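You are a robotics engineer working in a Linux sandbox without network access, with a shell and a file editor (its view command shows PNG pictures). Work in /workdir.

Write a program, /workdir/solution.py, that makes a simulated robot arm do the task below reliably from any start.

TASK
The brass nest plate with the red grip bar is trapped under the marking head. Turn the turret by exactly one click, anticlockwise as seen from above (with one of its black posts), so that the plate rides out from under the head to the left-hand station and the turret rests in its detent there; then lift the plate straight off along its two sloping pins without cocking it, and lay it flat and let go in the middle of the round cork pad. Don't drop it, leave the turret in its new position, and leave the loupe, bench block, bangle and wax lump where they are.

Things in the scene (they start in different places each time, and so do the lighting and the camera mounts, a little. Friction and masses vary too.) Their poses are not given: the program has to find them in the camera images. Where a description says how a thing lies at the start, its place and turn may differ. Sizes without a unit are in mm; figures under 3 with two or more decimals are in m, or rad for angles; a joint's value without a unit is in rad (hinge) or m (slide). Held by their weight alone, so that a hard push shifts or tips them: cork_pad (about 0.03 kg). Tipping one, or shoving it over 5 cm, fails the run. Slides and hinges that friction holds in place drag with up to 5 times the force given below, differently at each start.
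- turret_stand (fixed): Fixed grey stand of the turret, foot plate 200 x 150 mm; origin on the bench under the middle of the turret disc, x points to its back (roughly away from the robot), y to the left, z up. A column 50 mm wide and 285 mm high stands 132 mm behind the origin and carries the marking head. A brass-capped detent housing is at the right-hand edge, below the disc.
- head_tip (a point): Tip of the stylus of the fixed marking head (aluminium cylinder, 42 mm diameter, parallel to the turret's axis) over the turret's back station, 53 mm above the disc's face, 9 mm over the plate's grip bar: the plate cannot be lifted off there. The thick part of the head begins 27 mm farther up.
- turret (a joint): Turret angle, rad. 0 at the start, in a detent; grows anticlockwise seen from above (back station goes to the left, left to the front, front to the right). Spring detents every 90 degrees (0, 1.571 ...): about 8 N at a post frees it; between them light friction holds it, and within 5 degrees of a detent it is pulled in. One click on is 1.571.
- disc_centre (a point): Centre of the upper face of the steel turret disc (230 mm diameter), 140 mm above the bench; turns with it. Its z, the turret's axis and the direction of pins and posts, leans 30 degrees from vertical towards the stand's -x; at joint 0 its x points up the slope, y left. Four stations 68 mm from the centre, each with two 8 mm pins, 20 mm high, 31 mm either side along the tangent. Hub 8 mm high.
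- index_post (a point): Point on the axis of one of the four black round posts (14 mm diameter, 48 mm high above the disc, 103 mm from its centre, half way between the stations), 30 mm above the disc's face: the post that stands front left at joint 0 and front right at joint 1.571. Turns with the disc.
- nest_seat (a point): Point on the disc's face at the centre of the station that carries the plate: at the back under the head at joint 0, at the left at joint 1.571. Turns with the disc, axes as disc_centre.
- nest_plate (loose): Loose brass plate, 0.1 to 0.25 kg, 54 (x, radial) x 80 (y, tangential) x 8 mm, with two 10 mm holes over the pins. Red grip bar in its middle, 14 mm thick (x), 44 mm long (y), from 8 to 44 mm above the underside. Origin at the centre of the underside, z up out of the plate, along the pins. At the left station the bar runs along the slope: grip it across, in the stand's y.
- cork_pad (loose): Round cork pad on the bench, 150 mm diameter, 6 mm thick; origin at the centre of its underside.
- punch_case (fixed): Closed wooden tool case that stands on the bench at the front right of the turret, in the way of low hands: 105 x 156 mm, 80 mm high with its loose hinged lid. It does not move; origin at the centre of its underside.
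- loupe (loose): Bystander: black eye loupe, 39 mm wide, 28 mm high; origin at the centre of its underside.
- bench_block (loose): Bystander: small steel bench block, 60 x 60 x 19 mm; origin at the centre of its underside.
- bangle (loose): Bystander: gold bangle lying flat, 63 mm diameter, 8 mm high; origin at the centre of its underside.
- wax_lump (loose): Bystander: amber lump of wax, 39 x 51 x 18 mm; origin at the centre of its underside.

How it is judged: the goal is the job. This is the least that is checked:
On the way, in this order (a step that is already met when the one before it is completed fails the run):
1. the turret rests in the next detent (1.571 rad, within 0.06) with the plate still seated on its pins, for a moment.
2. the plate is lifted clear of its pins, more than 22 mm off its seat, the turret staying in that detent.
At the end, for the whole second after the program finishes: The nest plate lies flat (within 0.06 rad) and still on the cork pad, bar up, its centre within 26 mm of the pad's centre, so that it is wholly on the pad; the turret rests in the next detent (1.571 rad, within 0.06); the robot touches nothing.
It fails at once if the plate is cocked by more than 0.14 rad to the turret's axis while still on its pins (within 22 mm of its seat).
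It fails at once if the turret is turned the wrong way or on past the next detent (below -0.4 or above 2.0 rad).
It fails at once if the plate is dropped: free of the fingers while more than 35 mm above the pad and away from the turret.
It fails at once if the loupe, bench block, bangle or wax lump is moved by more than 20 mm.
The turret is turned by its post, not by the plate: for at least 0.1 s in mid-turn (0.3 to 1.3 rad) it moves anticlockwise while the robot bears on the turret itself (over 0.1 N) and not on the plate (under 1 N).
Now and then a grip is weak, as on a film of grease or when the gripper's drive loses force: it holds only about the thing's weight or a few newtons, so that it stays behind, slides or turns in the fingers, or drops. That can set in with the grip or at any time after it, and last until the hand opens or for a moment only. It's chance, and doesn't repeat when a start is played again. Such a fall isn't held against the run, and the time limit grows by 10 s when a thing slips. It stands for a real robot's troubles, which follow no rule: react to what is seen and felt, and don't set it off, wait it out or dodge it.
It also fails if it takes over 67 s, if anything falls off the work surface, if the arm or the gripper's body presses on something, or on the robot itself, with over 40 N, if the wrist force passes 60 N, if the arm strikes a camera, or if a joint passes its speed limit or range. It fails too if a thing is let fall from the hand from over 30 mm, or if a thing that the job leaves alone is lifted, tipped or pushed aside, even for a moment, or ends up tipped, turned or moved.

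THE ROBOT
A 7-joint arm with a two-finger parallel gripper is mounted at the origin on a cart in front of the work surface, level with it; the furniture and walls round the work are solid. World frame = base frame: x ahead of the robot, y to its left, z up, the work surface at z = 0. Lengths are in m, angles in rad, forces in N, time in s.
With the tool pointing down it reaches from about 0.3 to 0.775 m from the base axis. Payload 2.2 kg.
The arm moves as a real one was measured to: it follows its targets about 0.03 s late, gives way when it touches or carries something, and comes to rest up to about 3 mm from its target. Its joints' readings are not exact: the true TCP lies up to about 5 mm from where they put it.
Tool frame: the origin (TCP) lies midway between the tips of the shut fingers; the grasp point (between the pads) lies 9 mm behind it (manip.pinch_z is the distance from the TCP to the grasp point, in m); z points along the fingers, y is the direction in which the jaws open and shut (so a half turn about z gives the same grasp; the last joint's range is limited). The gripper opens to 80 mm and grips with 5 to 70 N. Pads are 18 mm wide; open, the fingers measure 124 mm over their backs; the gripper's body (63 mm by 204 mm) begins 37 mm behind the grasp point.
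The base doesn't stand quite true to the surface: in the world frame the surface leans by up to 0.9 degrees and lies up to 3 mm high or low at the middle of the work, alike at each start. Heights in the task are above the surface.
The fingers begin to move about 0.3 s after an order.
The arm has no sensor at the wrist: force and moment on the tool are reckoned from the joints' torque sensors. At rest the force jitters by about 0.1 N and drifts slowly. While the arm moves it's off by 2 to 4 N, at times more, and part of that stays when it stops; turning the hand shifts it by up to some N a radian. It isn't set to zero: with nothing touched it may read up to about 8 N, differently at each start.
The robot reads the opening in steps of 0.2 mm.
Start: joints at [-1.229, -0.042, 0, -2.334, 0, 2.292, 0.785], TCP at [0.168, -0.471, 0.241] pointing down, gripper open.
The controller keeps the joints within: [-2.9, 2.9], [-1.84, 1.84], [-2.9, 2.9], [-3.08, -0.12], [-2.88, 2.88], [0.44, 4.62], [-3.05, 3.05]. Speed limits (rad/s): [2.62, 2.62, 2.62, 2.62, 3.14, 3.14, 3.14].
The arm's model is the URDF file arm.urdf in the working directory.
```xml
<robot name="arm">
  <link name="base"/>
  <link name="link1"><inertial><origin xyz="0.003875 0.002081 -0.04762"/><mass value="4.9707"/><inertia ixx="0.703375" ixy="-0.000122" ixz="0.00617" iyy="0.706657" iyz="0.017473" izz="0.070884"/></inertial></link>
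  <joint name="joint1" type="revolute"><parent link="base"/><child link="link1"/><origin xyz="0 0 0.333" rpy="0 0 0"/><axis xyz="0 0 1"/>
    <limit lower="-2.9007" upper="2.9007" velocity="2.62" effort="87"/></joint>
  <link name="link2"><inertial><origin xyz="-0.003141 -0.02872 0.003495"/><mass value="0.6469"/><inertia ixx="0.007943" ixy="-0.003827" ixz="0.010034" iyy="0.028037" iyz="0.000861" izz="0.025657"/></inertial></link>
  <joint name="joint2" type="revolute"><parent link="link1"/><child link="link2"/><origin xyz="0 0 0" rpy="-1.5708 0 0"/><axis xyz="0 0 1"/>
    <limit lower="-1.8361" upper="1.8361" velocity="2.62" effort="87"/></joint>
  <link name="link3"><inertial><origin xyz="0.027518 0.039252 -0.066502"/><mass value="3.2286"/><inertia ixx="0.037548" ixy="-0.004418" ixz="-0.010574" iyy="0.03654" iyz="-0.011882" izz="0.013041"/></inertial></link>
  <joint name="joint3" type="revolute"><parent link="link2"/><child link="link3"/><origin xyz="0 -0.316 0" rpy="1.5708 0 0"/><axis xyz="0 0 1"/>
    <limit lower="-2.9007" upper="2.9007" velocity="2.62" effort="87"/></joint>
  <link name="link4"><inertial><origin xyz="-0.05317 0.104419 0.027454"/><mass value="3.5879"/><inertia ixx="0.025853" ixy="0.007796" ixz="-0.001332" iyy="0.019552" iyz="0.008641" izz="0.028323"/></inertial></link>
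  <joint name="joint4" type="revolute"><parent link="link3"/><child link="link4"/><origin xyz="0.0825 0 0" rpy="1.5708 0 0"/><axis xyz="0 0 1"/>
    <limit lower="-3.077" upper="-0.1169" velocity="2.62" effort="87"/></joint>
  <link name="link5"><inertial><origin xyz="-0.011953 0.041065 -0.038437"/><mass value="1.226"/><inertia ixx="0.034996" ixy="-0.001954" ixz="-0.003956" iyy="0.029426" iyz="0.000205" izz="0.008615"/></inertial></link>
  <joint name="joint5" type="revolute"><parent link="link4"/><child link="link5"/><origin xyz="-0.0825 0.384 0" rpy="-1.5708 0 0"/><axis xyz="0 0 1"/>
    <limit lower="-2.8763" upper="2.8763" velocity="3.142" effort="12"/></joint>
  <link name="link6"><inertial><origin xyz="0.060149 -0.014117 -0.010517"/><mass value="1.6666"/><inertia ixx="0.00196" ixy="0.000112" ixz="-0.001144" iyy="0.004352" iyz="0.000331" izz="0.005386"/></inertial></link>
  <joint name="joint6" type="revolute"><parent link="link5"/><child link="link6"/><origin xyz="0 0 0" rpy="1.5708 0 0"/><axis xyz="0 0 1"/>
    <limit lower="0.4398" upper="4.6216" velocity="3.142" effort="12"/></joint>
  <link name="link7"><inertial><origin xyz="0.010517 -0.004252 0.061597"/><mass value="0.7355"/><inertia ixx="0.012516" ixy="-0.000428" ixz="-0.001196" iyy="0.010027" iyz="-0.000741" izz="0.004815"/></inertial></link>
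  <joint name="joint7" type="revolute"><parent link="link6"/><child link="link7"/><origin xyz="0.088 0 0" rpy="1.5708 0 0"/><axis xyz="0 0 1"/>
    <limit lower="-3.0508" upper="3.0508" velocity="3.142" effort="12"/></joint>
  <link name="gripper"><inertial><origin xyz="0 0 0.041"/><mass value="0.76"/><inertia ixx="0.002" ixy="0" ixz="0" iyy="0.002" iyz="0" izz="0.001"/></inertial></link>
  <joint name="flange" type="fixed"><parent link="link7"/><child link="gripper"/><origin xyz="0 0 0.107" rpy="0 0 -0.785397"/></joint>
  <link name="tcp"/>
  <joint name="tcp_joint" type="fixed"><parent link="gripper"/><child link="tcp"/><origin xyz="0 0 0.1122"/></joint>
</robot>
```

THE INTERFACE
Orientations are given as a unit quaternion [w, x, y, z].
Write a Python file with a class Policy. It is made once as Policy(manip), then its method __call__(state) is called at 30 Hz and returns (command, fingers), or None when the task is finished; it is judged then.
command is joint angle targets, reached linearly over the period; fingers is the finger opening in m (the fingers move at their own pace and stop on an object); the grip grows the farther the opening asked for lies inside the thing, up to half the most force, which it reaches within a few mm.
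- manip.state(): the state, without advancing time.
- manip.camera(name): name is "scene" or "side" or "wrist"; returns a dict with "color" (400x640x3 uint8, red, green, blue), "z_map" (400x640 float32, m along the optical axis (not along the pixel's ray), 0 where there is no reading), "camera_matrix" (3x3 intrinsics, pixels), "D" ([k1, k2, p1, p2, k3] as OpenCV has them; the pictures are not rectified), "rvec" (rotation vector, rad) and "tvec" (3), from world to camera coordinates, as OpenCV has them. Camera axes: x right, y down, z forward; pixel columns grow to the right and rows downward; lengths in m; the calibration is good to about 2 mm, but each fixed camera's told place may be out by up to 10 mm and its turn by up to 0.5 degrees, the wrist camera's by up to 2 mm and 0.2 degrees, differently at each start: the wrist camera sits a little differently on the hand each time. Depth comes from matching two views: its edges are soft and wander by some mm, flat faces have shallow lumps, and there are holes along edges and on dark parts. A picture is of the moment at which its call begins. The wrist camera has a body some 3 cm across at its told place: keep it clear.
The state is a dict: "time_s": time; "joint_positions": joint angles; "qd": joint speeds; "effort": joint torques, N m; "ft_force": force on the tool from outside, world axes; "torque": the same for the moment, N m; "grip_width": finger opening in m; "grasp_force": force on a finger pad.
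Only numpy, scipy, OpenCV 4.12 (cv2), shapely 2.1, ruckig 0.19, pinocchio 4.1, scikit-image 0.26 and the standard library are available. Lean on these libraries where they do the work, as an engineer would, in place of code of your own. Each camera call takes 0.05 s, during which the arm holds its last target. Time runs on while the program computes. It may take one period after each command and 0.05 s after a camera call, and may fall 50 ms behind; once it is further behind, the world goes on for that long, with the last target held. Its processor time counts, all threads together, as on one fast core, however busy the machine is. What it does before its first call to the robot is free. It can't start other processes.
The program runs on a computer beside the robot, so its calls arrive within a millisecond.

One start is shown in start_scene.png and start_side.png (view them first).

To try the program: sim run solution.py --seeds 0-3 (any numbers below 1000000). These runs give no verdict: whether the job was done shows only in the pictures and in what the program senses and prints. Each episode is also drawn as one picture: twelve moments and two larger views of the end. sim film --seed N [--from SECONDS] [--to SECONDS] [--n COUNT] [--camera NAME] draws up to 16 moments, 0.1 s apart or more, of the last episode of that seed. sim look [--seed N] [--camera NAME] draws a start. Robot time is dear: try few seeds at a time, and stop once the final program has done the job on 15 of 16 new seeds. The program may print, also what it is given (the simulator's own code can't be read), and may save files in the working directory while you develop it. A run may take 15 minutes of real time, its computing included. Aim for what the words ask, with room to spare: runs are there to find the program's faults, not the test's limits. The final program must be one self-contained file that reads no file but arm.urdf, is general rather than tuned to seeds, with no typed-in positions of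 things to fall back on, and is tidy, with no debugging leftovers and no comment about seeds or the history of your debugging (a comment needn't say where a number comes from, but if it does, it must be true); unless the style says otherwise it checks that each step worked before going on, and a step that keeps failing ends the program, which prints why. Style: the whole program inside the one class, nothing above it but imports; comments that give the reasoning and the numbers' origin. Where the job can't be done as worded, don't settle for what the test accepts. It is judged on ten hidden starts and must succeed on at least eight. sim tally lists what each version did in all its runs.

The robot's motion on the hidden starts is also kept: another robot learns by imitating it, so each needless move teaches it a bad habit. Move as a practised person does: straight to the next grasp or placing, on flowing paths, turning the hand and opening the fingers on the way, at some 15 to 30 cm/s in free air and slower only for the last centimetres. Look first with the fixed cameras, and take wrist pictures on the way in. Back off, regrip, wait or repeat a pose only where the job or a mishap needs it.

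View /workdir/start_scene.png

View /workdir/start_side.png

```bash
cd /workdir; ls -la; sim --help; nproc; python -V; cat arm.urdf | head -5
```

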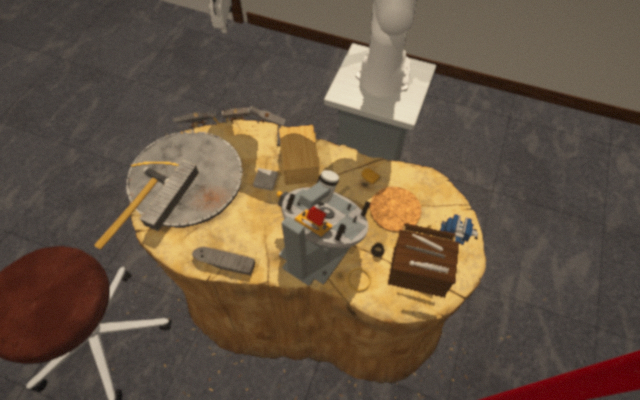

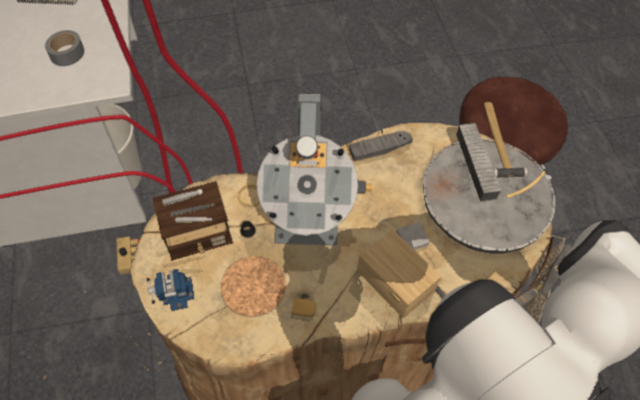

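```text
total 732
drwxr-xr-x  3 agent agent   4096 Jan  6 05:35 .
drwxr-xr-x 23 root  root    4096 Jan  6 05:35 ..
-rw-r--r--  1 agent agent   3568 Jan  1  1970 arm.urdf
drwxr-xr-x  2 agent agent   4096 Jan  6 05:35 pics
-rw-r--r--  1 agent agent 395271 Jan  1  1970 start_scene.png
-rw-r--r--  1 agent agent 333826 Jan  1  1970 start_side.png
usage: sim [-h] {run,look,film,tally} ...

positional arguments:
  {run,look,film,tally}

options:
  -h, --help            show this help message and exit
4
Python 3.13.15
<robot name="arm">
  <link name="base"/>
  <link name="link1"><inertial><origin xyz="0.003875 0.002081 -0.04762"/><mass value="4.9707"/><inertia ixx="0.703375" ixy="-0.000122" ixz="0.00617" iyy="0.706657" iyz="0.017473" izz="0.070884"/></inertial></link>
  <joint name="joint1" type="revolute"><parent link="base"/><child link="link1"/><origin xyz="0 0 0.333" rpy="0 0 0"/><axis xyz="0 0 1"/>
    <limit lower="-2.9007" upper="2.9007" velocity="2.62" effort="87"/></joint>
```

```bash
cd /workdir; ls pics; for c in run look film tally; do sim $c --help; done; sim look --seed 1; sim look --seed 2 --camera side;  sim look --seed 2 --camera wrist
```

```text
usage: sim run [-h] [--seeds SEEDS] [--film] program

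positional arguments:
  program

options:
  -h, --help     show this help message and exit
  --seeds SEEDS
  --film
usage: sim look [-h] [--seed SEED] [--camera CAMERA]

options:
  -h, --help       show this help message and exit
  --seed SEED
  --camera CAMERA
usage: sim film [-h] [--seed SEED] [--from START] [--to STOP] [--n N]
                [--camera CAMERA]

options:
  -h, --help       show this help message and exit
  --seed SEED
  --from START
  --to STOP
  --n N
  --camera CAMERA
usage: sim tally [-h] [program]

positional arguments:
  program

options:
  -h, --help  show this help message and exit
picture: /workdir/pics/look_1.png
picture: /workdir/pics/look_2.png
picture: /workdir/pics/look_3.png
```

View /workdir/pics/look_1.png

View /workdir/pics/look_2.png

View /workdir/pics/look_3.png

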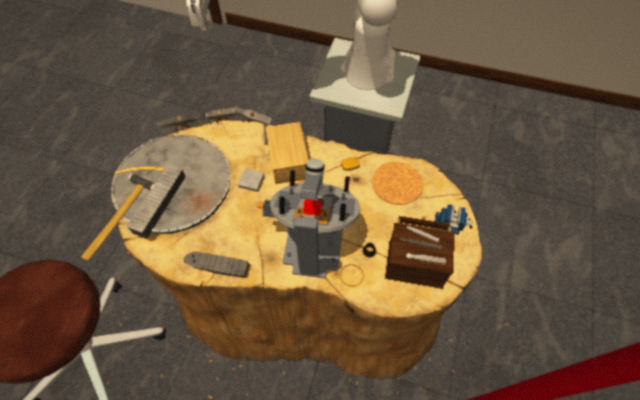

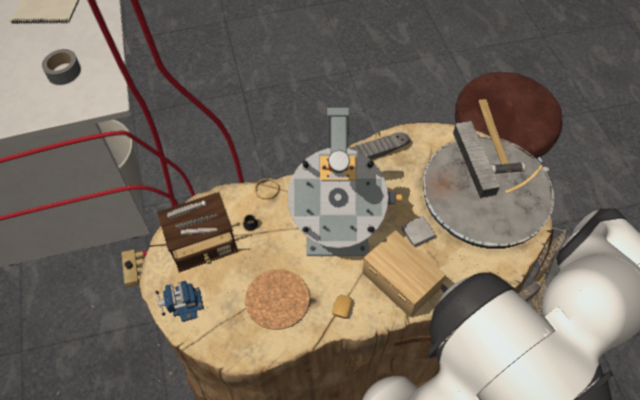

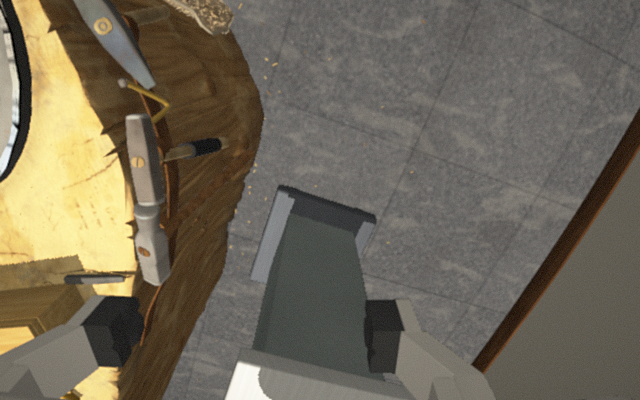

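```bash
cd /workdir; mkdir -p dev; cat > dev/cap.py <<'E'
import pickle, os, time, numpy as np
class Policy:
    def __init__(s, m):
        s.m=m
    def __call__(s, st):
        d={n:s.m.camera(n) for n in ('scene','side','wrist')}
        d['side2']=s.m.camera('side')
        d['st']=st
        print(st, s.m.pinch_z, [a for a in dir(s.m) if a[0]!='_'], os.getcwd())
        pickle.dump(d,open('/workdir/dev/cap_%d.pkl'%time.time_ns(),'wb'))
        return None
E
sim run dev/cap.py --seeds 0-7; ls dev pics
```

```text
seed 0: ran (1.5 s)
  peaks (forces smoothed over 0.04 s; joint_speed as a share of its limit): {'wrist_N': 0.04, 'joint_speed': 0.0}
  printed:
    {'time_s': 0.0, 'joint_positions': array([-1.22911132e+00, -4.18871073e-02,  1.21655043e-04, -2.33592692e+00,
            3.79150656e-05,  2.29211464e+00,  7.85439755e-01]), 'qd': array([-8.26889957e-04, -5.71900362e-04, -8.03823091e-04,  9.05027281e-05,
            5.29850357e-04,  1.00608047e-03,  5.27808808e-05]), 'effort': array([ -1.39522043, -28.86586231,  -1.39542306,  23.30490165,
             0.26583676,   3.15634142,   0.18475513]), 'ft_force': array([ 1.86156737,  1.73561169, -2.78962641]), 'torque': array([ 0.28825305, -0.18474389,  0.07653654]), 'grasp_force': 0.0, 'grip_width': 0.080442} 0.0088 ['Unreachable', 'camera', 'pinch_z', 'state'] /workdir
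seed 1: ran (1.5 s)
  peaks (forces smoothed over 0.04 s; joint_speed as a share of its limit): {'wrist_N': 0.04, 'joint_speed': 0.0}
  printed:
    {'time_s': 0.0, 'joint_positions': array([-1.22909761e+00, -4.18745410e-02,  1.02532583e-04, -2.33594057e+00,
            4.17885084e-05,  2.29215091e+00,  7.85412652e-01]), 'qd': array([-0.00070992, -0.00027484,  0.00072227,  0.00078249,  0.00063026,
            0.00039892,  0.00028195]), 'effort': array([  0.50008979, -27.68353888,   0.49588154,  21.11629258,
             0.50025968,   2.36539595,   0.07250279]), 'ft_force': array([-0.25052581, -2.96815881, -0.75478377]), 'torque': array([-0.00923647,  0.00226215, -0.02980747]), 'grasp_force': 0.0, 'grip_width': 0.080442} 0.0088 ['Unreachable', 'camera', 'pinch_z', 'state'] /workdir
seed 2: ran (1.5 s)
  peaks (forces smoothed over 0.04 s; joint_speed as a share of its limit): {'wrist_N': 0.04, 'joint_speed': 0.0}
  printed:
    {'time_s': 0.0, 'joint_positions': array([-1.22907915e+00, -4.18740717e-02,  1.11351521e-04, -2.33592820e+00,
            2.68702921e-05,  2.29216191e+00,  7.85421790e-01]), 'qd': array([ 4.71630096e-04,  4.43067372e-05,  3.37992581e-04, -4.92642836e-04,
            5.31513709e-04, -9.22315037e-06,  3.46863150e-05]), 'effort': array([ -0.06867147, -28.62634769,  -0.08908925,  22.74844968,
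             0.31561194,   2.81081472,   0.08566723]), 'ft_force': array([-0.15565559, -0.05108201, -2.74355276]), 'torque': array([ 0.05147172, -0.20668171, -0.00110362]), 'grasp_force': 0.0, 'grip_width': 0.080442} 0.0088 ['Unreachable', 'camera', 'pinch_z', 'state'] /workdir
seed 3: ran (1.5 s)
  peaks (forces smoothed over 0.04 s; joint_speed as a share of its limit): {'wrist_N': 0.04, 'joint_speed': 0.0}
  printed:
    {'time_s': 0.0, 'joint_positions': array([-1.22909245e+00, -4.18765389e-02,  9.76561585e-05, -2.33592976e+00,
            6.02432686e-05,  2.29214368e+00,  7.85426114e-01]), 'qd': array([ 5.40981118e-05,  2.02174714e-04, -2.99220740e-04, -3.06403066e-04,
            1.43982400e-04, -6.94941058e-04, -6.96256032e-05]), 'effort': array([ -0.9031772 , -26.30908742,  -0.93934639,  20.86609955,
             0.41997373,   2.4401304 ,   0.16303829]), 'ft_force': array([1.2185758 , 0.86574639, 1.81436451]), 'torque': array([-0.02153057, -0.08967093,  0.0503347 ]), 'grasp_force': 0.0, 'grip_width': 0.080442} 0.0088 ['Unreachable', 'camera', 'pinch_z', 'state'] /workdir
seed 4: ran (1.5 s)
  peaks (forces smoothed over 0.04 s; joint_speed as a share of its limit): {'wrist_N': 0.04, 'joint_speed': 0.0}
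  printed:
    {'time_s': 0.0, 'joint_positions': array([-1.22909437e+00, -4.18739637e-02,  1.07479515e-04, -2.33591877e+00,
            4.46488043e-05,  2.29214275e+00,  7.85396358e-01]), 'qd': array([-2.58269810e-04, -5.95832890e-04, -5.08589611e-04,  2.79151387e-04,
            4.50764920e-04, -3.68475789e-04, -7.16995486e-05]), 'effort': array([  1.75325508, -27.67636045,   1.69623612,  22.0134507 ,
             1.1348196 ,   2.72228789,   0.26323013]), 'ft_force': array([-4.02013972, -1.12824893, -0.76077741]), 'torque': array([-0.18873033,  0.57033921,  0.19322318]), 'grasp_force': 0.0, 'grip_width': 0.080442} 0.0088 ['Unreachable', 'camera', 'pinch_z', 'state'] /workdir
seed 5: ran (1.5 s)
  peaks (forces smoothed over 0.04 s; joint_speed as a share of its limit): {'wrist_N': 0.04, 'joint_speed': 0.0}
  printed:
    {'time_s': 0.0, 'joint_positions': array([-1.22909142e+00, -4.18885031e-02,  1.03914125e-04, -2.33595067e+00,
            4.72535976e-05,  2.29212552e+00,  7.85392205e-01]), 'qd': array([-4.19334137e-04, -9.49672241e-04,  1.01872923e-04,  7.80333783e-05,
            4.96564149e-04, -1.21709250e-03, -5.35465747e-04]), 'effort': array([  0.48284259, -27.09552017,   0.44276396,  20.82684166,
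             0.67691663,   1.93341392,  -0.03714571]), 'ft_force': array([-0.36922281, -1.76257648, -0.62174872]), 'torque': array([-0.64482456,  0.18920368, -0.14591882]), 'grasp_force': 0.0, 'grip_width': 0.080442} 0.0088 ['Unreachable', 'camera', 'pinch_z', 'state'] /workdir
seed 6: ran (1.5 s)
  peaks (forces smoothed over 0.04 s; joint_speed as a share of its limit): {'wrist_N': 0.04, 'joint_speed': 0.0}
  printed:
    {'time_s': 0.0, 'joint_positions': array([-1.22911255e+00, -4.18907552e-02,  1.03418859e-04, -2.33593564e+00,
            2.23134053e-05,  2.29215954e+00,  7.85415930e-01]), 'qd': array([ 2.57326000e-05, -6.58451765e-04, -3.96622565e-04,  3.38317304e-04,
            3.06786214e-04, -4.17345602e-04,  4.05131349e-06]), 'effort': array([ -0.06265933, -27.55144378,  -0.09158631,  22.77977187,
             0.04125795,   3.31302147,  -0.38876976]), 'ft_force': array([-0.14528573,  2.89437789,  0.1698829 ]), 'torque': array([ 0.44041965,  0.05137611, -0.47851094]), 'grasp_force': 0.0, 'grip_width': 0.080442} 0.0088 ['Unreachable', 'camera', 'pinch_z', 'state'] /workdir
seed 7: ran (1.5 s)
  peaks (forces smoothed over 0.04 s; joint_speed as a share of its limit): {'wrist_N': 0.04, 'joint_speed': 0.0}
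  printed:
    {'time_s': 0.0, 'joint_positions': array([-1.22910753e+00, -4.18734961e-02,  1.00497269e-04, -2.33595594e+00,
            4.47593405e-05,  2.29212996e+00,  7.85415209e-01]), 'qd': array([ 9.21026643e-06, -1.70411268e-04,  5.15052421e-04, -3.67920137e-04,
            4.38742128e-04,  1.04689224e-04, -3.71240113e-04]), 'effort': array([-4.26618194e-02, -2.71002304e+01, -1.22674655e-01,  2.07627427e+01,
            4.01435622e-01,  2.11572583e+00,  1.98778603e-02]), 'ft_force': array([ 0.72359429, -1.92314694, -0.00618546]), 'torque': array([-0.22463729, -0.07981323, -0.07850351]), 'grasp_force': 0.0, 'grip_width': 0.080442} 0.0088 ['Unreachable', 'camera', 'pinch_z', 'state'] /workdir
8 run
dev:
cap.py
cap_1799213748045337230.pkl
cap_1799213748389691123.pkl
cap_1799213749178715874.pkl
cap_1799213749344105176.pkl
cap_1799213756191133173.pkl
cap_1799213756534693176.pkl
cap_1799213757310537478.pkl
cap_1799213758299099614.pkl

pics:
look_1.png
look_2.png
look_3.png
```

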